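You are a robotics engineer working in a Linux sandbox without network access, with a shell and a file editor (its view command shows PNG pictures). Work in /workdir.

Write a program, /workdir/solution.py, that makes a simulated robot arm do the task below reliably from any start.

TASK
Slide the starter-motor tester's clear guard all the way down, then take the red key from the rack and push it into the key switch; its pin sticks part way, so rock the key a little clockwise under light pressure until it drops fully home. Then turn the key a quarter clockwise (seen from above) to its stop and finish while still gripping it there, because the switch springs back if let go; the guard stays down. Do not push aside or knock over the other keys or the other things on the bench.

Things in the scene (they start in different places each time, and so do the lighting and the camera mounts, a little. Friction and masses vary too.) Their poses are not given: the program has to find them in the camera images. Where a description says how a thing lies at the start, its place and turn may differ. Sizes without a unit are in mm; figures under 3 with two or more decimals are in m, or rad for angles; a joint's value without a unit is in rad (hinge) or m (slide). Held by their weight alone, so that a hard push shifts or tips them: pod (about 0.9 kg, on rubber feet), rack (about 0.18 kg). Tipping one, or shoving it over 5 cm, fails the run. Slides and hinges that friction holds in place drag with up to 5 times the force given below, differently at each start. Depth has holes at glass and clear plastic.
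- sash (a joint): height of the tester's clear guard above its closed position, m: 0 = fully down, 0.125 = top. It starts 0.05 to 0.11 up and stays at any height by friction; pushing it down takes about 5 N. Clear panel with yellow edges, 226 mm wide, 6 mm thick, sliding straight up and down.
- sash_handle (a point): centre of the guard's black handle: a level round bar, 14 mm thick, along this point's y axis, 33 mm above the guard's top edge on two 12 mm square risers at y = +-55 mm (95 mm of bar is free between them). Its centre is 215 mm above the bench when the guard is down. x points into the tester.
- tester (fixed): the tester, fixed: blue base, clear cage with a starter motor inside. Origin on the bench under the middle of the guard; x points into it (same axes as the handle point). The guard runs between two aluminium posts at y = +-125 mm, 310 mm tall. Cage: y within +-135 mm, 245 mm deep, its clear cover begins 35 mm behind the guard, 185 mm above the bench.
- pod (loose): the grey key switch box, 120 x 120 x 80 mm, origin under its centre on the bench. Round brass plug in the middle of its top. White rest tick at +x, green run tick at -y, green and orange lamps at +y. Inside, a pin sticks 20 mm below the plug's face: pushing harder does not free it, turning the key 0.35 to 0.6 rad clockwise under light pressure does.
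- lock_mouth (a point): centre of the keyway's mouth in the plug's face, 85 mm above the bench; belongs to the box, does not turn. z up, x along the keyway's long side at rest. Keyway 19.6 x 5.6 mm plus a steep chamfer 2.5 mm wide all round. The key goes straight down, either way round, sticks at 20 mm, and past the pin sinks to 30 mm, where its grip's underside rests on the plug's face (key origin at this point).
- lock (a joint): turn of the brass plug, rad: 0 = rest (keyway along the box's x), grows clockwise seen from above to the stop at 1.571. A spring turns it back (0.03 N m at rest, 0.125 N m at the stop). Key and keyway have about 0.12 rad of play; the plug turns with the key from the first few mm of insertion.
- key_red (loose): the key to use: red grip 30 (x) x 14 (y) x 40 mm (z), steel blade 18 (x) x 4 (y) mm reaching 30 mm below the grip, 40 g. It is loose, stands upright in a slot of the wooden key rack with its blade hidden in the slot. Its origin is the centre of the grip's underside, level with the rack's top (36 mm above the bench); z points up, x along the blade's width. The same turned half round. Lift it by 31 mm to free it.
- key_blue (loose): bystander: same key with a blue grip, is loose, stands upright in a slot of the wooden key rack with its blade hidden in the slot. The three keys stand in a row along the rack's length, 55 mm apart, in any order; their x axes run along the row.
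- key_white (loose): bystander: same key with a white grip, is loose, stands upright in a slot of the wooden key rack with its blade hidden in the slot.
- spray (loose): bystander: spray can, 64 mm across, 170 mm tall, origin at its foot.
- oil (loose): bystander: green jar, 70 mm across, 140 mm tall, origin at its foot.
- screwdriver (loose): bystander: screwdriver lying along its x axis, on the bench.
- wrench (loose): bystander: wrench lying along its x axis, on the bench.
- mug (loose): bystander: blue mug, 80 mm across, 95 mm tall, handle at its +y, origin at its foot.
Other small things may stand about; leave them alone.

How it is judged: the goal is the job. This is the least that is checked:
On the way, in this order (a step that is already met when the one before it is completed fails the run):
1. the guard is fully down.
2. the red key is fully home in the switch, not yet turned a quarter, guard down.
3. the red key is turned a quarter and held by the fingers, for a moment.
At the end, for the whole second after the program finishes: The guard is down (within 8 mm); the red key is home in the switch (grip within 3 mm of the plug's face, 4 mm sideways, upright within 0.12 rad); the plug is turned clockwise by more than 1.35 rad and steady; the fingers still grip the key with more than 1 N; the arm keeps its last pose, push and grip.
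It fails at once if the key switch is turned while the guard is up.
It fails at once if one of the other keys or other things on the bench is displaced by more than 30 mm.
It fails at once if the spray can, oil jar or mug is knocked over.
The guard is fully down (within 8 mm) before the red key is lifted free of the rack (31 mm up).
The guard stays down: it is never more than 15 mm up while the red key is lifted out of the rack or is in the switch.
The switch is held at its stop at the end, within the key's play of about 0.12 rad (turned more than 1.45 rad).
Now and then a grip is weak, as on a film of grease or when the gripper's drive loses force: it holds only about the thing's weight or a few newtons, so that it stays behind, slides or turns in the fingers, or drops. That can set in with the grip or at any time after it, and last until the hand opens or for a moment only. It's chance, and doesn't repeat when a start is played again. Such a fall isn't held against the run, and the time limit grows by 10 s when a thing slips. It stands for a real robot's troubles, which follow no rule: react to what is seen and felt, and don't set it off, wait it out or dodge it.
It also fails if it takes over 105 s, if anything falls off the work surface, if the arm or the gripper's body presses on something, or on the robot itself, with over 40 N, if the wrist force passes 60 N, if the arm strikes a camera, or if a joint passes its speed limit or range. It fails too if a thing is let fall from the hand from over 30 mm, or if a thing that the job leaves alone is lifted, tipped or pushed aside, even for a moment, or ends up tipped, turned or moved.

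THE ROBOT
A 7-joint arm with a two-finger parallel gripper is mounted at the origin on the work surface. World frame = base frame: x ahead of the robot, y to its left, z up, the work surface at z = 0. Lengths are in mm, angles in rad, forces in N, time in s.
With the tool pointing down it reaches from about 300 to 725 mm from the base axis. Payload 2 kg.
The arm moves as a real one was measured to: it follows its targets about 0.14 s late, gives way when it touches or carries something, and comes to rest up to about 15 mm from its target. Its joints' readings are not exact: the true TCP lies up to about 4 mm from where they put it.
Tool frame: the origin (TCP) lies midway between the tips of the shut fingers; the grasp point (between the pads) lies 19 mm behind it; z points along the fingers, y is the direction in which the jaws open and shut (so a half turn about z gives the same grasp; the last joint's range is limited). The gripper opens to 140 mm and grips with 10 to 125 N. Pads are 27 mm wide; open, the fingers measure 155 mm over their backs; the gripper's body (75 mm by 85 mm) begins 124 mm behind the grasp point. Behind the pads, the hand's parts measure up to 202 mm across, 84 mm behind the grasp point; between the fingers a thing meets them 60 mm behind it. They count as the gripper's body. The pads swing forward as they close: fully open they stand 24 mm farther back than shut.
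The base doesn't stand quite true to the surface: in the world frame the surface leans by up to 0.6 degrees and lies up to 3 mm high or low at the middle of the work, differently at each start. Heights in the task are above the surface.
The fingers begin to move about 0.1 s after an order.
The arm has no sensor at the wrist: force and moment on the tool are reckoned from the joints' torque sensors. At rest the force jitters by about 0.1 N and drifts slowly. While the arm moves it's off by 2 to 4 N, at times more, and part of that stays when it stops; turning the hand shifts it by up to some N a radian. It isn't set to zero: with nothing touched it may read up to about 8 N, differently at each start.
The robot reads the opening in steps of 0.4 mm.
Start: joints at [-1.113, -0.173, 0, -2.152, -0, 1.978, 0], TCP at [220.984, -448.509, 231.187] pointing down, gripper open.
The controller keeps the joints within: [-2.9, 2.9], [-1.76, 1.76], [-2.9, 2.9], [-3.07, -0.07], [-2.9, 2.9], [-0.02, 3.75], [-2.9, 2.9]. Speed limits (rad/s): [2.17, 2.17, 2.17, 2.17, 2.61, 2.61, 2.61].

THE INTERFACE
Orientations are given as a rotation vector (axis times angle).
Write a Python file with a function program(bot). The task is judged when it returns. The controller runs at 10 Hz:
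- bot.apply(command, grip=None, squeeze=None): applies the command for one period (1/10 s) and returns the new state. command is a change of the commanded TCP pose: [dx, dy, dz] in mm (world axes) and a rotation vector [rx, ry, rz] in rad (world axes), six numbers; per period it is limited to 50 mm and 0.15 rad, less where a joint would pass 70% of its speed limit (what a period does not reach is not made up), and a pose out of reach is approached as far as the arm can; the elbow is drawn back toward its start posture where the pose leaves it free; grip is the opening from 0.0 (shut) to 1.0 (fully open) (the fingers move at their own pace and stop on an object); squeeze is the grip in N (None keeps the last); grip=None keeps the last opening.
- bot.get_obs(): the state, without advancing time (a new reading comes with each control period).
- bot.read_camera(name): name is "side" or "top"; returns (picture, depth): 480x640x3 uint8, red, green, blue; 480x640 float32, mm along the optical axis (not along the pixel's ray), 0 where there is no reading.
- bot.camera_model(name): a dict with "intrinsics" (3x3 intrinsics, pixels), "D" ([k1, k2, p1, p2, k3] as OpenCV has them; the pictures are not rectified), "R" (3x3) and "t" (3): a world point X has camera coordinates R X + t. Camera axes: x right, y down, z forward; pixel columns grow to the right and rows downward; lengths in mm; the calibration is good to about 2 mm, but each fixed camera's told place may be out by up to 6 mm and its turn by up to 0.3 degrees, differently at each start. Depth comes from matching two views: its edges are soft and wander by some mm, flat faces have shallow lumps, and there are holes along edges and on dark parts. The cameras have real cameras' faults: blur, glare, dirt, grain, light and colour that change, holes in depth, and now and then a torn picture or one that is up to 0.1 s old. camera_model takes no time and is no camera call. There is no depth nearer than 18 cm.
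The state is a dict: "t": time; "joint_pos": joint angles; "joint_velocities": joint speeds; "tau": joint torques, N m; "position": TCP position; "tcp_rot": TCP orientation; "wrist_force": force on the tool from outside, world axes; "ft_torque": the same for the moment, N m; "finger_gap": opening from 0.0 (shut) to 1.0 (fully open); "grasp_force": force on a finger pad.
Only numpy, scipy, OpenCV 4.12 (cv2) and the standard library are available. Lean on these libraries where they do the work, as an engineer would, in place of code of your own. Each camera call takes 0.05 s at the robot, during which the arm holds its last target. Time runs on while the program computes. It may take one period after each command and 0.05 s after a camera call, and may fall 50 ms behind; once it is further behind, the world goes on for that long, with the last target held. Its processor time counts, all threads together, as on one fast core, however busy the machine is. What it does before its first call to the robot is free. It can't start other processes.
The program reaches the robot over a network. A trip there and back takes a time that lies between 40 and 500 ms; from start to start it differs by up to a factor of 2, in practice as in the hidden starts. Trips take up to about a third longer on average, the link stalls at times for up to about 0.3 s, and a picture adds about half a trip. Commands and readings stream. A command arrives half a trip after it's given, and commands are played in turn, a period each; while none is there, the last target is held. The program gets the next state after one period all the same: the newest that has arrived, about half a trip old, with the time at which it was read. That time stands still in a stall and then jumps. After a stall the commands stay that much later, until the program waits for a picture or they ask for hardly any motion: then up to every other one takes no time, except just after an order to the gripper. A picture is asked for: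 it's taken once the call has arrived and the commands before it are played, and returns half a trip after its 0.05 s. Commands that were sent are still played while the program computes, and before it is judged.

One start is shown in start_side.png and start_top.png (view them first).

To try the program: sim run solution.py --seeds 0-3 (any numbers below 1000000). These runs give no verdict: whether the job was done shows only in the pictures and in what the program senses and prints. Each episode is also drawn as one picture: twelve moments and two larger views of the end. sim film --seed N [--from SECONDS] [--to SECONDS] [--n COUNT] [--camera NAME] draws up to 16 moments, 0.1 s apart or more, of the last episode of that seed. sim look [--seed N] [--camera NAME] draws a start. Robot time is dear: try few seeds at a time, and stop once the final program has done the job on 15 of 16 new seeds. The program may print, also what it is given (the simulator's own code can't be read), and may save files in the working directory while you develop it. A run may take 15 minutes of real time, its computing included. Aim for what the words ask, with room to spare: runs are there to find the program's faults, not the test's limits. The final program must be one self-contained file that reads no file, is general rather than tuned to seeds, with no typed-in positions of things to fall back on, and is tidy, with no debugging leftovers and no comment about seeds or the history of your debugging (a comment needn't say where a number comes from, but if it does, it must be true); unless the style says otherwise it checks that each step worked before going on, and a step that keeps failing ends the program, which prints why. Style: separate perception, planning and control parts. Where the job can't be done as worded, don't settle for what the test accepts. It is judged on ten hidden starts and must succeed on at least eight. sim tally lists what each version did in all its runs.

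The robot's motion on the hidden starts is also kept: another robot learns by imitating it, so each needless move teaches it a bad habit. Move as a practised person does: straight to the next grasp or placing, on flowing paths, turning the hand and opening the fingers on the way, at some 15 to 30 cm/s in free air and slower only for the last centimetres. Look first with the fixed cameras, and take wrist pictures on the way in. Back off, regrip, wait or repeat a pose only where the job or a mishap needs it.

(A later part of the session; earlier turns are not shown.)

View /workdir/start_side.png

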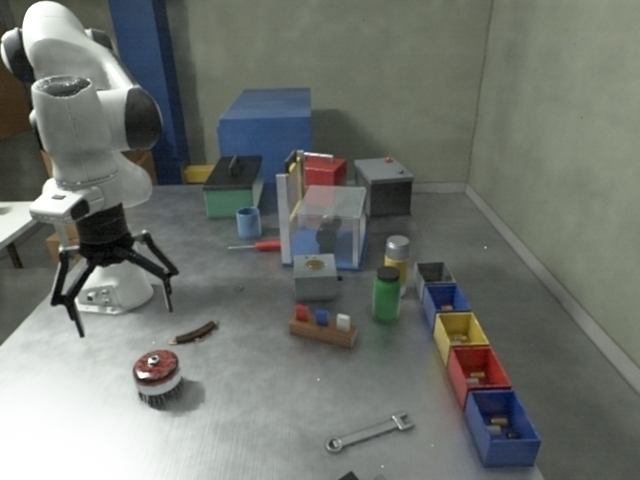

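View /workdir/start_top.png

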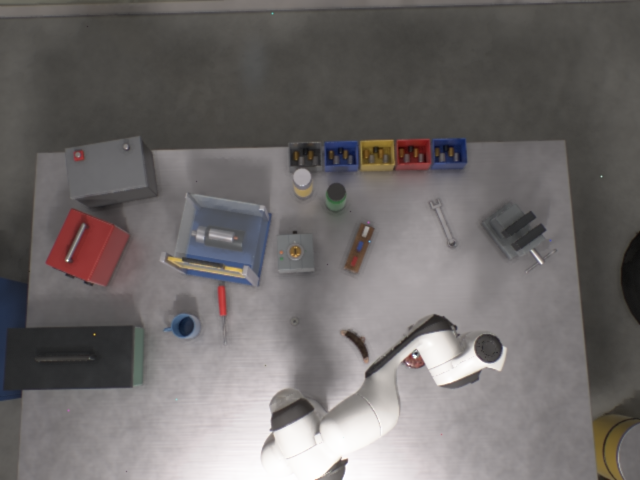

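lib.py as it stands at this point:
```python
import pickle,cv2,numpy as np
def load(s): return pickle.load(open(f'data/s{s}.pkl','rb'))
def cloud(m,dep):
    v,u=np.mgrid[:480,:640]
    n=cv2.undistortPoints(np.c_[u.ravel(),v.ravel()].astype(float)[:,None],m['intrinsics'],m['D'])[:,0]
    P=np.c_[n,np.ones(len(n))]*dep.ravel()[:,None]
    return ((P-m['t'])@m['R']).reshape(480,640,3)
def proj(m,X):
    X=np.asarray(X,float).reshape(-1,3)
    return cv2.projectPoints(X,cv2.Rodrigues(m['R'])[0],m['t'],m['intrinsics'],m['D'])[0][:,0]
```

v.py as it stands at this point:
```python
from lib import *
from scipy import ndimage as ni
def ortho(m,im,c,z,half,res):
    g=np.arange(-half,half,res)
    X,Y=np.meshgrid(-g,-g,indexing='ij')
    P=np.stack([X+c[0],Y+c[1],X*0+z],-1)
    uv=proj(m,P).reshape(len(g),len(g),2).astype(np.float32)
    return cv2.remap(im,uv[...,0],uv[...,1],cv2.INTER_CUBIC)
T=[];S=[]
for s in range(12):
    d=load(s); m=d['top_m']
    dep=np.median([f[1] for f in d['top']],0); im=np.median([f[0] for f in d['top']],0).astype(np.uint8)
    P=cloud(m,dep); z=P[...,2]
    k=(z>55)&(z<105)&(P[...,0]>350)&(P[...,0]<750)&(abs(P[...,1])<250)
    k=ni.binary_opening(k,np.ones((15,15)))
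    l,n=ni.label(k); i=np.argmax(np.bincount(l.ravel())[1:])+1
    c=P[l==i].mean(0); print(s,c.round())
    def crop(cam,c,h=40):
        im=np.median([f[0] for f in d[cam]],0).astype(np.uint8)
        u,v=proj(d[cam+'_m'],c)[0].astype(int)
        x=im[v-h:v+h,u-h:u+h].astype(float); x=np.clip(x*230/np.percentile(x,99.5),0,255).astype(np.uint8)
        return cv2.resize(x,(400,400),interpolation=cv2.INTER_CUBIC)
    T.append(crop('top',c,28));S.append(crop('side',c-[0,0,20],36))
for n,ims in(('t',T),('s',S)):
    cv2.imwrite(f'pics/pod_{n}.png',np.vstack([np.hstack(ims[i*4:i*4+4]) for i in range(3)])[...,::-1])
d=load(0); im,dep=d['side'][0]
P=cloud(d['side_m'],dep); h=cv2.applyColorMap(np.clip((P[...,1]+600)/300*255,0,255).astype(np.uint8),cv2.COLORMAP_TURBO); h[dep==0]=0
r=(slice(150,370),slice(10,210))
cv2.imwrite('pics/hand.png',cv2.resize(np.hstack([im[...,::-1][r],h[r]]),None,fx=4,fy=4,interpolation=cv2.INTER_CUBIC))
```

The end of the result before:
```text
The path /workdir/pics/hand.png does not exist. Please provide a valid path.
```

```bash
cd /workdir; sed -i 's/k=ni.binary_opening(k,np.ones((15,15)))/k=ni.binary_opening(ni.binary_closing(k,np.ones((3,3))),np.ones((15,15)))/' v.py; python3 v.py
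```

View /workdir/pics/pod_t.png

View /workdir/pics/pod_s.png

View /workdir/pics/hand.png

```text
0 [582. -47.  79.]
1 [452. -31.  92.]
2 [ 447. -129.   78.]
3 [531. -43.  77.]
4 [506. -59.  89.]
5 [565. -46.  83.]
6 [518.  43.  87.]
7 [572. -42.  86.]
8 [ 591. -156.   93.]
9 [482.  47. 102.]
10 [539. -88.  76.]
11 [422. -49.  77.]
```

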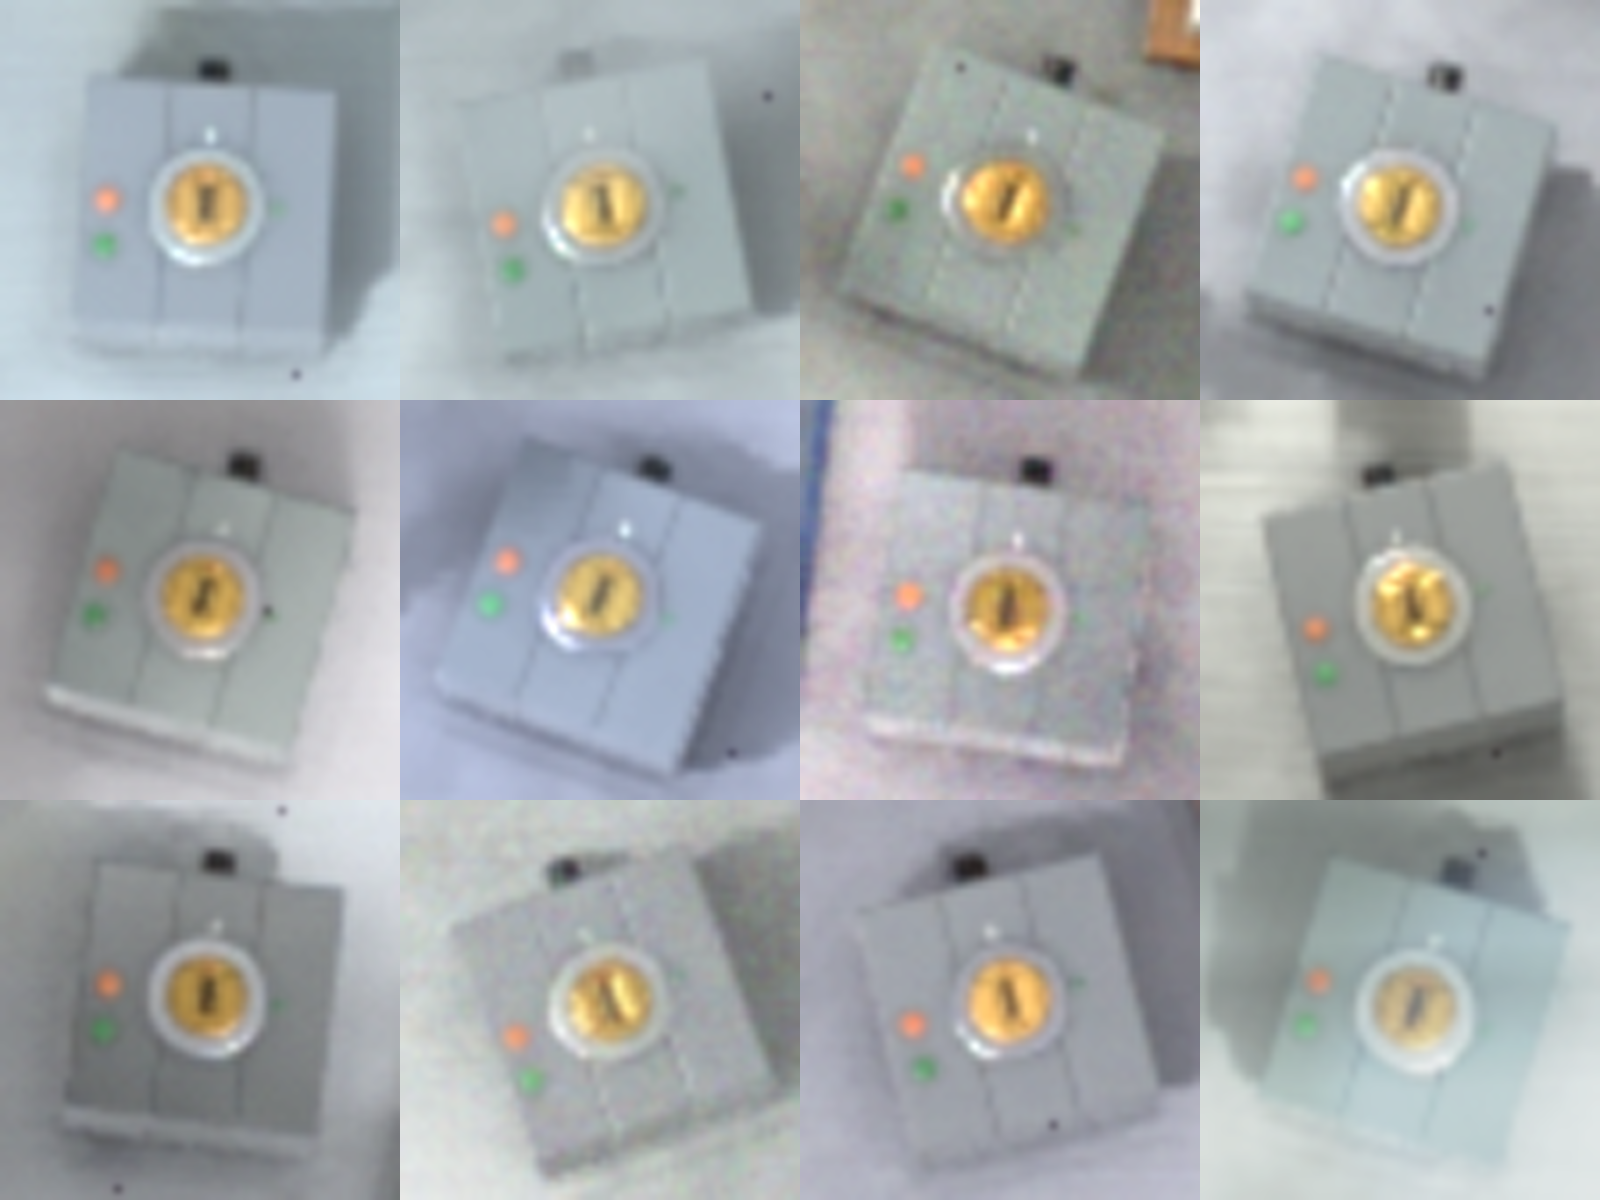

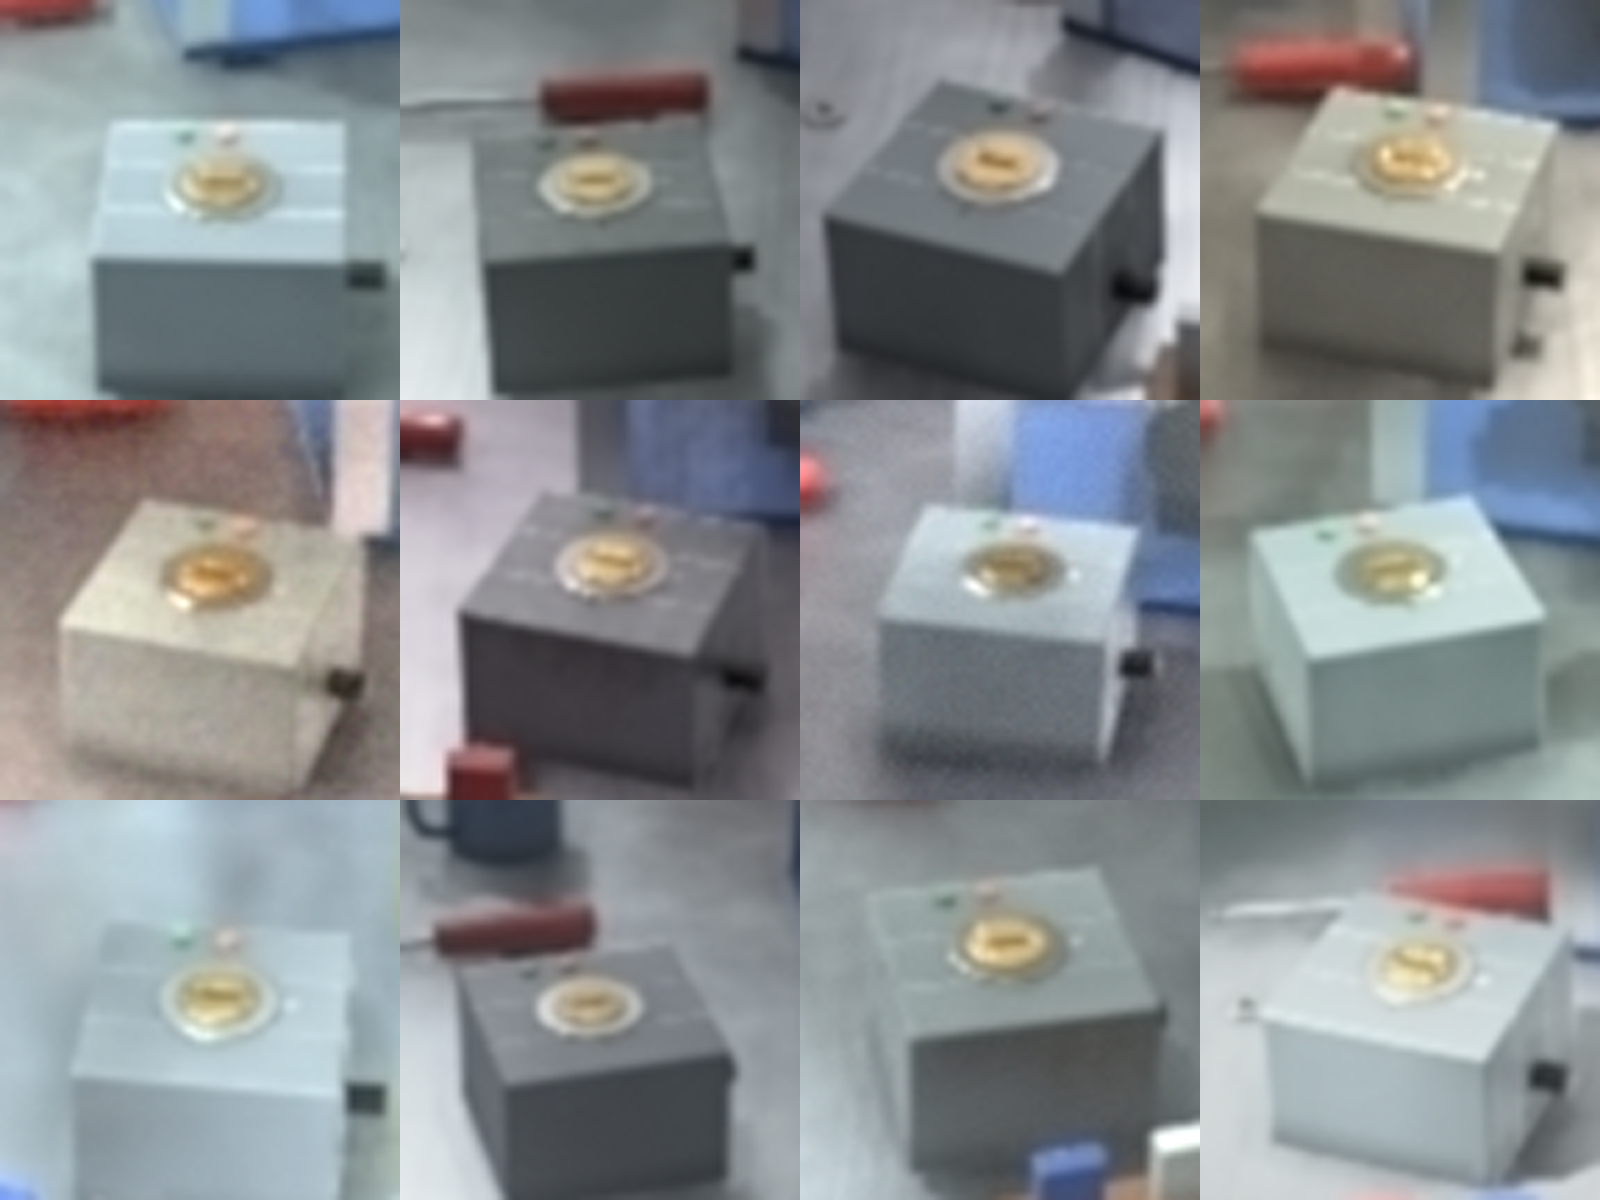

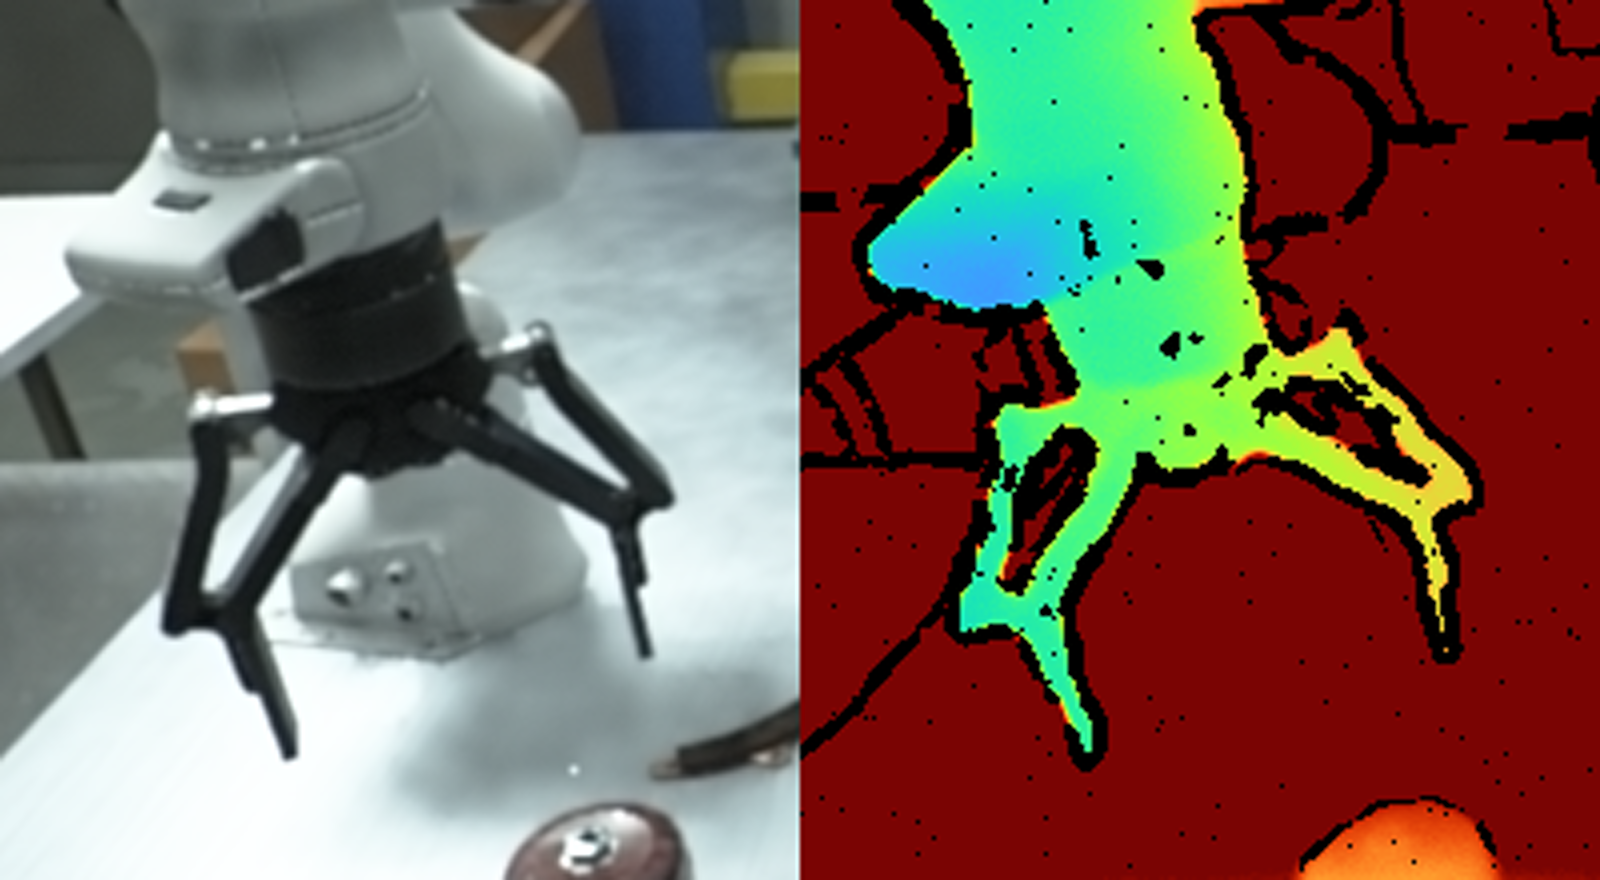

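```bash
cd /workdir; cat > dyn.py <<'E'
import numpy as np, pickle
from scipy.spatial.transform import Rotation as Rot
def program(bot):
    o=bot.get_obs(); p=o['position'].copy(); yaw=-1.113; log=[]; pics=[]
    def step(q,y,g=None):
        nonlocal p,yaw
        o=bot.apply(np.r_[q-p,0,0,y-yaw],grip=g); p=np.array(q,float); yaw=y; log.append((p.copy(),yaw,o))
    def go(q,y,n,g=None,hold=0):
        a,b=p.copy(),yaw
        for i in range(1,n+1):
            s=i/n; s=s*s*(3-2*s); step(a+(np.array(q)-a)*s,b+(y-b)*s,g)
        for i in range(hold): step(p,yaw)
    def pic():
        pics.append((bot.read_camera('side'),bot.get_obs(),bot.read_camera('top')))
    go([480,-250,200],0,18,0.3,12); pic()
    for ax in range(3):
        for s in (1,1,1,1,-1,-1,-1,-1):
            go(p+np.eye(3)[ax]*s*1.5,0,1,None,3)
    go([480,-250,130],0,8,None,8); pic()
    go(p,0,1,0.1,8); pic()
    go(p,-np.pi/2,15,0.3,6); pic()
    go(p,yaw,1,0.0,8); pic()
    m=bot.camera_model('side')
    n='data/dyn_%d.pkl'%abs(m['t'][0]*100); print(n)
    pickle.dump(dict(log=log,pics=pics,side_m=m,top_m=bot.camera_model('top')),open(n,'wb'))
E
sim run dyn.py --seeds 0-1
cat > v.py <<'E'
from lib import *
import glob
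from scipy.spatial.transform import Rotation as Rot
np.set_printoptions(precision=2,suppress=True,linewidth=200)
for j,f in enumerate(sorted(glob.glob('data/dyn*'))):
    d=pickle.load(open(f,'rb'))
    for i,(p,y,o) in enumerate(d['log']):
        if (j==0 and (i<32 or i>125)) or i%4==1:
            e=(Rot.from_rotvec(o['tcp_rot'])*(Rot.from_euler('z',y)*Rot.from_euler('x',np.pi)).inv()).as_rotvec()
            print(i,'%.2f'%o['t'],p,o['position']-p,e*1000,o['wrist_force'],o['ft_torque'],'%.3f'%o['finger_gap'])
E
python3 v.py
```

```text
seed 0: ran (24.05 s)
  peaks (forces smoothed over 0.04 s; joint_speed as a share of its limit): {'wrist_N': 0.98, 'joint_speed': 0.56}
  printed:
    data/dyn_56231.pkl
seed 1: ran (22.71 s, 0.05 s of it while the program computed)
  peaks (forces smoothed over 0.04 s; joint_speed as a share of its limit): {'wrist_N': 0.92, 'joint_speed': 0.57}
  printed:
    data/dyn_55451.pkl
seed 0 drawn, picture: /workdir/pics/film_14_0.png
seed 1 drawn, picture: /workdir/pics/film_14_1.png
2 run
0 0.01 [ 223.27 -446.69  231.05] [-2.31 -1.77  0.28] [-0.23 -0.12 -9.93] [-0.09 -4.26 -1.3 ] [-0.01  0.01 -0.07] 0.999
1 0.12 [ 229.84 -441.66  230.26] [-8.88 -6.81  1.08] [ -0.23  -0.12 -38.17] [-0.1  -4.33 -1.28] [-0.02  0.01 -0.08] 0.999
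2 0.22 [ 240.15 -433.76  229.01] [-19.06 -14.64   2.32] [ -0.25  -0.08 -82.15] [-0.47 -4.58 -1.8 ] [-0.    0.05 -0.09] 0.971
3 0.31 [ 253.65 -423.42  227.38] [-31.18 -24.14   3.8 ] [  -0.21    0.48 -136.01] [-0.68 -2.63 -0.71] [-0.06  0.08 -0.04] 0.810
4 0.39 [ 269.82 -411.03  225.42] [-43.86 -34.26   5.24] [   0.24    1.77 -192.22] [-0.87 -3.35 -1.46] [-0.04  0.11 -0.07] 0.663
5 0.50 [ 288.12 -397.01  223.21] [-54.14 -42.69   6.06] [   1.67    4.82 -238.23] [-1.03 -4.09 -1.04] [-0.09  0.1  -0.1 ] 0.469
6 0.61 [ 308.02 -381.76  220.8 ] [-62.32 -49.34   6.4 ] [   3.56    9.35 -273.79] [ 2.37 -4.11 -0.68] [-0.14 -0.01  0.16] 0.303
7 0.72 [ 328.98 -365.7   218.27] [-67.43 -53.91   6.41] [   4.04   14.22 -296.65] [-0.57 -3.06 -2.56] [ 0.06  0.12 -0.07] 0.300
8 0.82 [ 350.48 -349.23  215.67] [-71.16 -57.66   6.5 ] [   2.13   17.5  -315.18] [ 1.76 -0.11 -2.36] [0.09 0.03 0.17] 0.300
9 0.93 [ 371.98 -332.76  213.07] [-71.06 -57.85   6.52] [   0.02   18.55 -318.59] [ 1.   -1.75 -2.53] [0.06 0.05 0.02] 0.300
10 1.01 [ 392.94 -316.7   210.53] [-74.75 -60.08   7.43] [  -2.09   18.07 -335.83] [ 0.52 -3.86 -2.2 ] [-0.01  0.05 -0.14] 0.300
11 1.12 [ 412.84 -301.45  208.12] [-72.31 -56.34   8.42] [  -5.58   16.26 -323.33] [ 2.92 -0.81 -2.04] [ 0.06 -0.03  0.16] 0.300
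12 1.22 [ 431.14 -287.43  205.91] [-70.46 -52.57   9.69] [  -9.54   13.82 -310.44] [ 2.45 -0.99  0.15] [-0.06 -0.09  0.09] 0.300
13 1.31 [ 447.31 -275.05  203.95] [-68.92 -48.89   9.62] [ -13.1    11.49 -297.1 ] [ 2.13  0.97 -0.7 ] [ 0.05 -0.04  0.14] 0.300
14 1.43 [ 460.81 -264.7   202.32] [-61.52 -39.32   6.92] [ -15.47    9.8  -254.26] [ 2.53  1.54 -1.68] [0.12 0.   0.19] 0.300
15 1.51 [ 471.12 -256.81  201.07] [-57.52 -34.06   5.25] [ -15.19    8.92 -231.37] [ 2.17  0.4  -2.1 ] [0.11 0.06 0.09] 0.300
16 1.60 [ 477.69 -251.77  200.28] [-48.92 -26.22   3.61] [ -13.44    7.68 -192.29] [ 3.    0.25 -1.29] [ 0.05 -0.03  0.11] 0.300
17 1.72 [ 480. -250.  200.] [-33.83 -14.23   1.59] [  -9.67    5.98 -129.1 ] [ 1.97  1.23 -1.64] [0.09 0.02 0.12] 0.300
18 1.79 [ 480. -250.  200.] [-24.41  -7.08   0.36] [ -6.79   5.04 -90.83] [ 1.12  2.79 -1.83] [0.13 0.03 0.21] 0.300
19 1.88 [ 480. -250.  200.] [-16.03  -0.95  -0.83] [ -3.64   4.24 -57.76] [ 3.38  1.9  -0.88] [ 0.07 -0.07  0.19] 0.300
20 2.02 [ 480. -250.  200.] [-7.07  4.89 -2.41] [  0.37   3.31 -25.33] [ 3.79  2.14 -1.36] [ 0.04 -0.06  0.23] 0.300
21 2.11 [ 480. -250.  200.] [-5.21  5.66 -2.83] [  1.42   3.07 -18.94] [ 2.89  0.8  -2.41] [0.02 0.05 0.1 ] 0.300
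22 2.22 [ 480. -250.  200.] [-4.8   5.07 -2.83] [  1.85   2.57 -16.14] [ 1.94  0.42 -2.7 ] [0.01 0.14 0.09] 0.300
23 2.33 [ 480. -250.  200.] [-5.04  4.15 -2.59] [  1.91   1.97 -15.61] [ 1.03  1.82 -2.39] [0.01 0.15 0.19] 0.300
24 2.42 [ 480. -250.  200.] [-5.15  3.77 -2.48] [  2.07   1.64 -15.55] [ 1.78  2.76 -2.28] [0.03 0.15 0.27] 0.300
25 2.52 [ 480. -250.  200.] [-5.12  3.78 -2.45] [  2.29   1.45 -15.46] [ 1.32  2.87 -2.52] [0.05 0.15 0.28] 0.300
26 2.62 [ 480. -250.  200.] [-4.99  4.01 -2.41] [  2.53   1.26 -15.06] [ 1.54  3.17 -2.59] [0.08 0.17 0.28] 0.300
27 2.73 [ 480. -250.  200.] [-4.89  4.19 -2.39] [  2.75   1.09 -14.73] [ 1.14  3.01 -2.99] [0.04 0.2  0.27] 0.300
28 2.82 [ 480. -250.  200.] [-4.84  4.28 -2.36] [  2.94   0.95 -14.61] [ 1.14  3.17 -3.03] [0.07 0.21 0.3 ] 0.300
29 2.91 [ 480. -250.  200.] [-4.81  4.32 -2.34] [  3.13   0.8  -14.57] [ 0.82  3.07 -2.83] [0.06 0.2  0.26] 0.300
30 3.67 [ 481.5 -250.   200. ] [-6.21  4.47 -2.26] [  3.84   0.28 -14.46] [ 1.    3.32 -2.51] [0.05 0.17 0.29] 0.300
31 3.77 [ 481.5 -250.   200. ] [-6.21  4.47 -2.26] [  3.83   0.28 -14.46] [ 0.97  3.52 -2.75] [0.07 0.19 0.3 ] 0.300
33 3.97 [ 481.5 -250.   200. ] [-5.64  4.62 -2.07] [  3.82  -0.28 -13.76] [ 1.39  2.84 -1.34] [0.03 0.06 0.25] 0.300
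37 4.38 [ 483. -250.  200.] [-5.78  4.85 -2.03] [  4.56  -1.2  -12.49] [-0.09  2.92 -3.08] [0.07 0.26 0.22] 0.300
41 4.78 [ 484.5 -250.   200. ] [-5.53  4.92 -2.13] [  5.37  -2.07 -11.14] [ 1.22  2.21 -1.16] [-0.    0.07  0.2 ] 0.300
45 5.17 [ 486. -250.  200.] [-5.3   4.96 -2.18] [ 5.94 -2.94 -9.82] [2.12 1.9  0.41] [-0.06 -0.07  0.22] 0.300
49 5.58 [ 484.5 -250.   200. ] [-2.92  4.72 -2.32] [ 6.46 -3.33 -9.63] [2.08 1.8  0.44] [-0.06 -0.07  0.19] 0.300
53 5.97 [ 483. -250.  200.] [-1.69  4.19 -2.31] [  6.73  -3.49 -10.81] [-0.04  1.78  0.19] [-0.06 -0.    0.15] 0.300
57 6.38 [ 481.5 -250.   200. ] [-0.45  3.68 -2.29] [  6.97  -3.65 -11.94] [-0.18  1.5  -0.54] [-0.03  0.04  0.11] 0.300
61 6.78 [ 480. -250.  200.] [ 0.8   3.18 -2.29] [  7.17  -3.77 -13.05] [ 1.68  1.95 -0.67] [-0.03  0.01  0.19] 0.300
65 7.17 [ 480.  -248.5  200. ] [ 0.9   1.87 -2.28] [  7.32  -3.86 -12.69] [ 1.83  2.09 -1.53] [0.   0.09 0.21] 0.300
69 7.57 [ 480. -247.  200.] [ 1.51  1.56 -2.28] [  7.44  -3.92 -10.24] [ 0.97  1.28 -0.12] [-0.08  0.    0.15] 0.300
73 7.96 [ 480.  -245.5  200. ] [ 2.04  1.11 -2.27] [ 7.54 -3.97 -8.09] [ 3.66 -0.09  0.35] [-0.12 -0.1   0.09] 0.300
77 8.38 [ 480. -244.  200.] [ 2.66  0.83 -2.27] [ 7.64 -4.01 -5.59] [2.74 0.93 0.66] [-0.09 -0.11  0.15] 0.300
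81 8.78 [ 480.  -245.5  200. ] [ 2.7   2.41 -2.26] [ 7.74 -4.07 -5.45] [ 2.1   2.29 -0.9 ] [-0.01  0.01  0.23] 0.300
85 9.15 [ 480. -247.  200.] [ 2.17  2.86 -2.26] [ 7.85 -4.13 -7.67] [1.63 0.63 0.09] [-0.09 -0.06  0.08] 0.300
89 9.56 [ 480.  -248.5  200. ] [ 1.63  3.28 -2.26] [ 7.94 -4.21 -9.92] [ 1.8   2.51 -0.33] [-0.02 -0.02  0.23] 0.300
93 9.98 [ 480. -250.  200.] [ 1.03  3.62 -2.26] [  8.04  -4.26 -12.37] [ 0.96  1.48 -1.26] [-0.02  0.09  0.13] 0.300
97 10.38 [ 480.  -250.   201.5] [ 0.77  3.1  -3.75] [  8.09  -4.3  -13.46] [ 2.91  1.04 -0.18] [-0.08 -0.04  0.17] 0.300
101 10.75 [ 480. -250.  203.] [ 0.8   3.17 -5.26] [  8.13  -4.32 -13.33] [ 3.35  1.33 -0.07] [-0.05 -0.08  0.18] 0.300
105 11.16 [ 480.  -250.   204.5] [ 0.86  3.15 -6.69] [  8.1   -4.46 -13.32] [ 3.67  1.07 -0.12] [-0.08 -0.09  0.19] 0.300
109 11.57 [ 480. -250.  206.] [ 1.54  2.81 -7.41] [  7.37  -5.95 -13.3 ] [ 3.73  0.73 -1.52] [-0.03  0.05  0.16] 0.300
113 11.98 [ 480.  -250.   204.5] [ 2.09  2.54 -5.24] [  6.79  -7.15 -13.28] [ 2.6   0.19 -2.53] [-0.03  0.16  0.09] 0.300
117 12.38 [ 480. -250.  203.] [ 2.09  2.54 -3.73] [  6.81  -7.16 -13.28] [ 2.5  -0.04 -2.43] [-0.05  0.14  0.06] 0.300
121 12.78 [ 480.  -250.   201.5] [ 2.09  2.54 -2.23] [  6.83  -7.17 -13.29] [ 2.28  0.14 -2.01] [-0.04  0.11  0.06] 0.300
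125 13.17 [ 480. -250.  200.] [ 2.09  2.53 -0.73] [  6.84  -7.19 -13.31] [ 2.29  0.08 -1.91] [-0.06  0.11  0.08] 0.300
126 13.24 [ 480.   -250.    196.99] [2.09 2.53 2.27] [  6.84  -7.18 -13.3 ] [ 2.27  0.05 -1.87] [-0.05  0.12  0.07] 0.300
127 13.37 [ 480.   -250.    189.06] [ 2.09  2.53 10.21] [  6.84  -7.19 -13.31] [ 2.4   0.09 -1.79] [-0.05  0.11  0.05] 0.300
128 13.47 [ 480.   -250.    177.85] [ 2.08  2.53 21.4 ] [  6.86  -7.17 -13.31] [ 2.4   0.19 -1.72] [-0.05  0.11  0.07] 0.300
129 13.57 [ 480. -250.  165.] [ 1.85  2.66 33.69] [  7.37  -6.22 -13.32] [ 2.74  0.01 -1.53] [-0.06  0.1   0.09] 0.300
130 13.68 [ 480.   -250.    152.15] [ 0.95  3.11 42.15] [  8.95  -3.22 -13.41] [ 1.74  2.31 -0.15] [-0.01  0.06  0.22] 0.300
131 13.76 [ 480.   -250.    140.94] [ 1.01  3.05 47.32] [  8.96  -3.24 -13.55] [ 3.35  2.38 -2.  ] [0.04 0.15 0.27] 0.300
132 13.86 [ 480.   -250.    133.01] [ 1.15  2.96 43.59] [  9.09  -3.1  -13.76] [ 1.15  2.14 -1.44] [0.01 0.14 0.2 ] 0.300
133 13.97 [ 480. -250.  130.] [ 1.06  3.02 31.51] [  9.87  -1.78 -13.97] [ 1.85  3.4  -0.57] [ 0.01 -0.    0.32] 0.300
134 14.07 [ 480. -250.  130.] [ 0.78  3.22 16.87] [ 11.07   0.34 -14.14] [ 1.87  2.38 -1.59] [-0.02  0.05  0.22] 0.300
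135 14.18 [ 480. -250.  130.] [0.45 3.44 6.15] [ 12.3    2.52 -14.25] [ 3.03  1.75 -2.24] [-0.01  0.02  0.23] 0.300
136 14.28 [ 480. -250.  130.] [ 0.16  3.62 -0.18] [ 13.39   4.52 -14.3 ] [ 0.18  1.61 -1.63] [-0.05  0.06  0.13] 0.300
137 14.37 [ 480. -250.  130.] [ 0.15  3.66 -1.96] [ 13.81   5.28 -14.3 ] [ 0.78  1.12 -1.95] [-0.05  0.09  0.11] 0.300
138 14.47 [ 480. -250.  130.] [ 0.41  3.54 -1.92] [ 13.44   4.58 -14.27] [ 0.82  1.22 -2.  ] [-0.03  0.12  0.11] 0.300
139 14.57 [ 480. -250.  130.] [ 0.54  3.49 -1.88] [ 13.26   4.23 -14.23] [ 1.12  1.68 -2.27] [-0.01  0.14  0.15] 0.300
140 14.67 [ 480. -250.  130.] [ 0.57  3.48 -1.88] [ 13.22   4.17 -14.22] [ 1.16  1.87 -2.24] [-0.    0.13  0.18] 0.300
141 14.75 [ 480. -250.  130.] [ 0.58  3.48 -1.88] [ 13.2    4.14 -14.22] [ 1.28  1.81 -2.15] [-0.01  0.11  0.19] 0.300
142 15.53 [ 480. -250.  130.] [ 0.57  3.47 -1.87] [ 13.19   4.14 -14.23] [ 1.16  1.76 -2.2 ] [0.   0.16 0.17] 0.300
143 15.63 [ 480. -250.  130.] [ 0.57  3.47 -1.87] [ 13.19   4.14 -14.24] [ 1.13  1.67 -2.29] [-0.01  0.13  0.16] 0.300
144 15.71 [ 480. -250.  130.] [ 0.58  3.47 -1.87] [ 13.18   4.14 -14.23] [ 1.06  1.72 -2.25] [-0.01  0.14  0.18] 0.295
145 15.82 [ 480. -250.  130.] [ 0.57  3.46 -1.88] [ 13.18   4.14 -14.23] [ 1.01  1.89 -2.42] [-0.02  0.16  0.17] 0.115
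146 15.93 [ 480. -250.  130.] [ 0.58  3.46 -1.88] [ 13.18   4.14 -14.23] [ 0.7   2.01 -2.39] [0.01 0.17 0.18] 0.101
147 16.04 [ 480. -250.  130.] [ 0.57  3.46 -1.88] [ 13.18   4.14 -14.24] [ 0.57  1.85 -2.31] [-0.01  0.15  0.16] 0.101
148 16.12 [ 480. -250.  130.] [ 0.58  3.46 -1.87] [ 13.16   4.13 -14.23] [ 0.65  1.76 -2.23] [-0.01  0.16  0.17] 0.101
149 16.23 [ 480. -250.  130.] [ 0.57  3.46 -1.88] [ 13.17   4.14 -14.23] [ 0.56  1.74 -2.16] [-0.01  0.15  0.16] 0.101
150 16.33 [ 480. -250.  130.] [ 0.57  3.46 -1.88] [ 13.17   4.14 -14.24] [ 0.55  1.76 -2.13] [0.   0.15 0.15] 0.101
151 17.09 [ 480. -250.  130.] [ 0.58  3.46 -1.87] [13.2   4.01  5.78] [ 0.25  1.67 -1.99] [-0.01  0.16  0.15] 0.101
152 17.18 [ 480. -250.  130.] [ 0.57  3.46 -1.88] [13.31  3.64 62.09] [ 0.25  1.8  -1.96] [-0.02  0.15  0.16] 0.101
153 17.27 [ 480. -250.  130.] [ 0.52  3.35 -1.88] [ 13.46   3.06 148.9 ] [ 0.29  1.51 -1.52] [-0.02  0.11  0.11] 0.117
154 17.35 [ 480. -250.  130.] [ 0.29  2.91 -1.87] [ 13.59   2.36 256.45] [ 2.53  1.32 -2.94] [0.02 0.14 0.18] 0.259
155 17.48 [ 480. -250.  130.] [-0.17  2.02 -1.88] [ 13.61   1.88 332.89] [ 2.96  1.31 -1.58] [-0.03  0.04  0.22] 0.300
156 17.57 [ 480. -250.  130.] [-0.26  1.84 -1.88] [ 13.66   1.38 411.82] [ 2.87  1.98 -2.01] [0.01 0.07 0.28] 0.300
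157 17.68 [ 480. -250.  130.] [-0.16  2.02 -1.88] [ 13.64   1.14 457.12] [ 2.69  0.02 -3.4 ] [0.06 0.15 0.14] 0.300
158 17.77 [ 480. -250.  130.] [-0.01  2.32 -1.88] [ 13.62   0.91 501.65] [ 2.15  1.18 -0.58] [-0.03 -0.03  0.21] 0.300
159 17.87 [ 480. -250.  130.] [ 0.12  2.58 -1.88] [ 13.56   0.79 530.5 ] [ 2.68 -1.34 -1.54] [-0.01  0.02  0.09] 0.300
160 17.98 [ 480. -250.  130.] [ 0.22  2.76 -1.88] [ 13.42   1.06 507.18] [-0.83 -1.76 -1.76] [-0.01  0.1  -0.15] 0.300
161 18.09 [ 480. -250.  130.] [ 0.24  2.81 -1.88] [ 13.29   1.3  485.14] [ 2.44 -1.83 -1.56] [0.03 0.01 0.12] 0.300
162 18.17 [ 480. -250.  130.] [ 0.22  2.75 -1.88] [ 13.22   1.33 488.8 ] [ 0.46 -3.1  -1.34] [-0.03  0.02 -0.04] 0.300
163 18.28 [ 480. -250.  130.] [ 0.17  2.67 -1.88] [ 13.01   1.94 409.06] [ 1.33 -2.69 -0.79] [-0.04 -0.04  0.07] 0.300
164 18.38 [ 480. -250.  130.] [ 0.15  2.64 -1.88] [ 12.83   2.43 343.66] [-0.28 -2.84 -1.45] [ 0.01 -0.   -0.04] 0.300
165 18.48 [ 480. -250.  130.] [ 0.14  2.6  -1.88] [ 12.57   3.14 238.15] [ 0.16 -3.1  -1.18] [ 0.01 -0.03  0.  ] 0.300
166 18.57 [ 480. -250.  130.] [ 0.11  2.55 -1.88] [ 12.36   3.7  152.77] [ 0.02 -3.71 -3.31] [ 0.17 -0.09  0.03] 0.300
167 18.68 [ 480. -250.  130.] [ 0.06  2.44 -1.88] [12.18  4.14 82.92] [-0.54 -3.88 -1.82] [ 0.04 -0.07 -0.  ] 0.300
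168 18.78 [ 480. -250.  130.] [-0.01  2.31 -1.88] [12.1   4.35 49.74] [-1.86 -3.97 -2.79] [ 0.14 -0.04 -0.07] 0.300
169 18.88 [ 480. -250.  130.] [-0.07  2.2  -1.88] [12.07  4.43 37.38] [-0.78 -5.14 -1.26] [-0.04 -0.06  0.03] 0.300
170 18.98 [ 480. -250.  130.] [-0.1   2.15 -1.88] [12.05  4.46 32.07] [-0.55 -6.14 -0.74] [-0.09 -0.05  0.07] 0.300
171 19.07 [ 480. -250.  130.] [-0.1   2.14 -1.88] [12.04  4.47 30.17] [-0.95 -6.54 -1.21] [-0.07 -0.06  0.07] 0.300
172 19.82 [ 480. -250.  130.] [-0.09  2.14 -1.88] [12.03  4.46 28.83] [-0.72 -6.69 -1.14] [-0.1  -0.05  0.1 ] 0.300
173 19.91 [ 480. -250.  130.] [-0.1   2.14 -1.88] [12.03  4.46 28.82] [-0.7  -6.79 -1.21] [-0.09 -0.05  0.09] 0.300
174 20.02 [ 480. -250.  130.] [-0.09  2.14 -1.88] [12.03  4.45 28.83] [-0.73 -6.77 -1.24] [-0.08 -0.06  0.08] 0.270
175 20.11 [ 480. -250.  130.] [-0.09  2.14 -1.88] [12.02  4.45 28.82] [-0.77 -6.8  -1.29] [-0.07 -0.04  0.07] 0.112
176 20.21 [ 480. -250.  130.] [-0.09  2.14 -1.88] [12.02  4.44 28.81] [-0.86 -6.86 -1.2 ] [-0.08 -0.05  0.1 ] 0.000
177 20.32 [ 480. -250.  130.] [-0.09  2.14 -1.88] [12.02  4.44 28.8 ] [-0.85 -6.85 -1.39] [-0.08 -0.06  0.08] 0.000
178 20.41 [ 480. -250.  130.] [-0.09  2.14 -1.88] [12.02  4.44 28.79] [-0.79 -6.8  -1.39] [-0.06 -0.05  0.09] 0.000
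179 20.51 [ 480. -250.  130.] [-0.09  2.14 -1.87] [12.02  4.44 28.78] [-0.77 -6.88 -1.48] [-0.09 -0.03  0.08] 0.000
180 20.62 [ 480. -250.  130.] [-0.08  2.14 -1.88] [12.02  4.44 28.77] [-0.79 -7.01 -1.38] [-0.09 -0.05  0.1 ] 0.000
1 0.06 [ 229.85 -441.65  230.26] [-8.88 -6.81  1.07] [ -0.23  -0.11 -38.16] [ 2.65  2.87 -4.68] [ 0.43 -0.23  0.12] 0.999
5 0.45 [ 288.12 -397.01  223.21] [-61.3  -47.68   7.3 ] [   0.34    2.13 -265.8 ] [-0.13  1.74 -5.94] [0.25 0.27 0.07] 0.647
9 0.88 [ 371.98 -332.76  213.07] [-84.38 -68.02   8.05] [   0.74   18.31 -374.2 ] [-1.31  1.77 -5.28] [0.16 0.39 0.11] 0.300
13 1.28 [ 447.31 -275.05  203.95] [-78.46 -57.65  10.91] [ -11.45   12.46 -342.04] [-3.71  2.95 -4.91] [0.3  0.78 0.23] 0.300
17 1.68 [ 480. -250.  200.] [-42.18 -20.73   2.66] [ -11.72    6.8  -163.71] [-4.92  1.13 -4.87] [-0.08  0.92  0.23] 0.300
21 2.08 [ 480. -250.  200.] [-6.15  5.3  -2.63] [  0.87   3.21 -22.15] [-5.58  0.83 -6.36] [-0.24  1.04  0.29] 0.300
25 2.48 [ 480. -250.  200.] [-5.17  3.71 -2.47] [  2.1    1.59 -15.55] [-6.01  1.   -6.93] [-0.22  1.1   0.3 ] 0.300
29 2.88 [ 480. -250.  200.] [-4.84  4.28 -2.35] [  2.95   0.92 -14.6 ] [-5.27  0.49 -6.61] [-0.33  0.99  0.24] 0.300
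33 4.16 [ 481.5 -250.   200. ] [-6.06  4.52 -2.19] [  3.82   0.09 -14.23] [-4.91  1.   -6.13] [-0.2   0.92  0.25] 0.300
37 4.58 [ 483. -250.  200.] [-6.2   4.82 -2.08] [  4.47  -0.92 -12.83] [-5.12  0.38 -7.02] [-0.34  0.96  0.24] 0.300
41 4.97 [ 484.5 -250.   200. ] [-5.98  4.91 -2.19] [  5.32  -1.76 -11.48] [-6.59  0.54 -6.68] [-0.32  1.22  0.31] 0.300
45 5.38 [ 486. -250.  200.] [-5.82  4.95 -2.26] [  5.92  -2.58 -10.23] [-6.48  0.18 -4.87] [-0.29  1.17  0.31] 0.300
49 5.73 [ 484.5 -250.   200. ] [-2.8   4.98 -2.31] [ 6.34 -3.29 -9.05] [-5.27 -0.61 -5.47] [-0.47  0.99  0.24] 0.300
53 6.15 [ 483. -250.  200.] [-1.62  4.35 -2.31] [  6.66  -3.45 -10.45] [-4.89  0.75 -6.17] [-0.26  0.93  0.25] 0.300
57 6.57 [ 481.5 -250.   200. ] [-0.36  3.86 -2.3 ] [  6.91  -3.61 -11.54] [-4.65  0.95 -5.92] [-0.22  0.89  0.23] 0.300
61 6.97 [ 480. -250.  200.] [ 0.88  3.35 -2.28] [  7.13  -3.75 -12.66] [-5.74  2.34 -6.08] [0.02 1.1  0.3 ] 0.300
65 7.38 [ 480.  -248.5  200. ] [ 0.7   1.49 -2.28] [  7.3   -3.86 -13.45] [-5.29  2.12 -5.93] [-0.01  1.02  0.27] 0.300
69 7.76 [ 480. -247.  200.] [ 1.34  1.24 -2.27] [  7.42  -3.91 -10.89] [-3.1   2.35 -6.28] [0.   0.65 0.18] 0.300
73 8.16 [ 480.  -245.5  200. ] [ 1.89  0.81 -2.27] [ 7.52 -3.97 -8.68] [-3.46  1.53 -5.54] [-0.1   0.66  0.2 ] 0.300
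77 8.57 [ 480. -244.  200.] [ 2.46  0.44 -2.27] [ 7.62 -4.01 -6.38] [-5.45  0.32 -4.33] [-0.25  1.    0.26] 0.300
81 8.97 [ 480.  -245.5  200. ] [ 2.94  2.91 -2.26] [ 7.71 -4.04 -4.4 ] [-5.54  0.38 -4.98] [-0.27  1.01  0.29] 0.300
85 9.37 [ 480. -247.  200.] [ 2.27  3.07 -2.26] [ 7.83 -4.12 -7.2 ] [-5.51  0.47 -4.4 ] [-0.25  1.02  0.28] 0.300
89 9.78 [ 480.  -248.5  200. ] [ 1.75  3.55 -2.26] [ 7.93 -4.2  -9.35] [-5.91 -1.34 -5.13] [-0.57  1.08  0.27] 0.300
93 10.14 [ 480. -250.  200.] [ 1.24  4.03 -2.26] [  8.01  -4.25 -11.49] [-5.93 -0.48 -3.85] [-0.38  1.08  0.28] 0.300
97 10.57 [ 480.  -250.   201.5] [ 0.72  3.02 -3.75] [  8.08  -4.3  -13.62] [-5.29  0.43 -4.68] [-0.21  0.98  0.25] 0.300
101 10.97 [ 480. -250.  203.] [ 0.8   3.17 -5.25] [  8.12  -4.32 -13.3 ] [-5.18  0.65 -4.05] [-0.18  0.93  0.27] 0.300
105 11.34 [ 480.  -250.   204.5] [ 0.8   3.17 -6.75] [  8.15  -4.34 -13.32] [-5.45  0.61 -4.42] [-0.21  1.01  0.26] 0.300
109 11.78 [ 480. -250.  206.] [ 1.17  3.   -7.83] [  7.77  -5.17 -13.3 ] [-5.07  1.07 -5.01] [-0.14  0.96  0.25] 0.300
113 12.14 [ 480.  -250.   204.5] [ 2.08  2.53 -5.23] [  6.78  -7.16 -13.27] [-3.87  0.51 -6.29] [-0.31  0.76  0.19] 0.300
117 12.57 [ 480. -250.  203.] [ 2.08  2.54 -3.73] [  6.81  -7.17 -13.27] [-4.03  0.95 -6.14] [-0.24  0.8   0.2 ] 0.300
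121 12.97 [ 480.  -250.   201.5] [ 2.08  2.53 -2.23] [  6.82  -7.18 -13.28] [-3.78  0.89 -6.11] [-0.25  0.75  0.18] 0.300
125 13.32 [ 480. -250.  200.] [ 2.08  2.53 -0.73] [  6.84  -7.19 -13.29] [-3.91  0.72 -6.09] [-0.28  0.79  0.19] 0.300
129 13.78 [ 480. -250.  165.] [ 2.07  2.53 34.25] [  6.87  -7.16 -13.3 ] [-4.02  0.88 -5.84] [-0.24  0.79  0.2 ] 0.300
133 14.15 [ 480. -250.  130.] [ 1.15  2.96 46.6 ] [  9.09  -3.11 -13.74] [-5.12  0.97 -5.15] [-0.23  0.96  0.25] 0.300
137 14.55 [ 480. -250.  130.] [0.19 3.59 0.54] [ 13.25   4.24 -14.3 ] [-6.84 -0.01 -6.81] [-0.4   1.23  0.34] 0.300
141 14.96 [ 480. -250.  130.] [ 0.56  3.48 -1.88] [ 13.23   4.17 -14.21] [-4.8   0.55 -6.32] [-0.32  0.89  0.24] 0.300
145 16.24 [ 480. -250.  130.] [ 0.57  3.46 -1.88] [ 13.19   4.13 -14.22] [-4.99  0.42 -6.21] [-0.32  0.92  0.26] 0.243
149 16.66 [ 480. -250.  130.] [ 0.57  3.46 -1.87] [ 13.17   4.13 -14.22] [-5.16  0.55 -6.26] [-0.31  0.96  0.26] 0.101
153 17.97 [ 480. -250.  130.] [ 0.57  3.46 -1.88] [ 13.47   3.06 149.14] [-5.32  0.29 -6.57] [-0.37  0.98  0.25] 0.101
157 18.34 [ 480. -250.  130.] [-0.24  1.88 -1.88] [ 13.88   0.04 603.33] [-5.12 -0.62 -6.08] [-0.48  0.96  0.25] 0.300
161 18.77 [ 480. -250.  130.] [ 0.2   2.74 -1.88] [ 13.62  -0.22 692.09] [-0.89  4.04 -6.27] [0.41 0.37 0.18] 0.300
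165 19.17 [ 480. -250.  130.] [ 0.17  2.67 -1.88] [ 12.96   2.   406.72] [ 1.12  5.29 -5.3 ] [0.85 0.02 0.22] 0.300
169 19.57 [ 480. -250.  130.] [ 0.    2.35 -1.88] [12.13  4.3  57.76] [ 6.27  3.89 -4.08] [ 0.71 -0.92  0.2 ] 0.300
173 20.88 [ 480. -250.  130.] [-0.1   2.15 -1.88] [12.04  4.46 28.83] [ 4.65  2.92 -4.24] [ 0.55 -0.67  0.16] 0.300
177 21.23 [ 480. -250.  130.] [-0.09  2.14 -1.88] [12.03  4.44 28.81] [ 4.65  2.87 -4.03] [ 0.51 -0.66  0.17] 0.003
```

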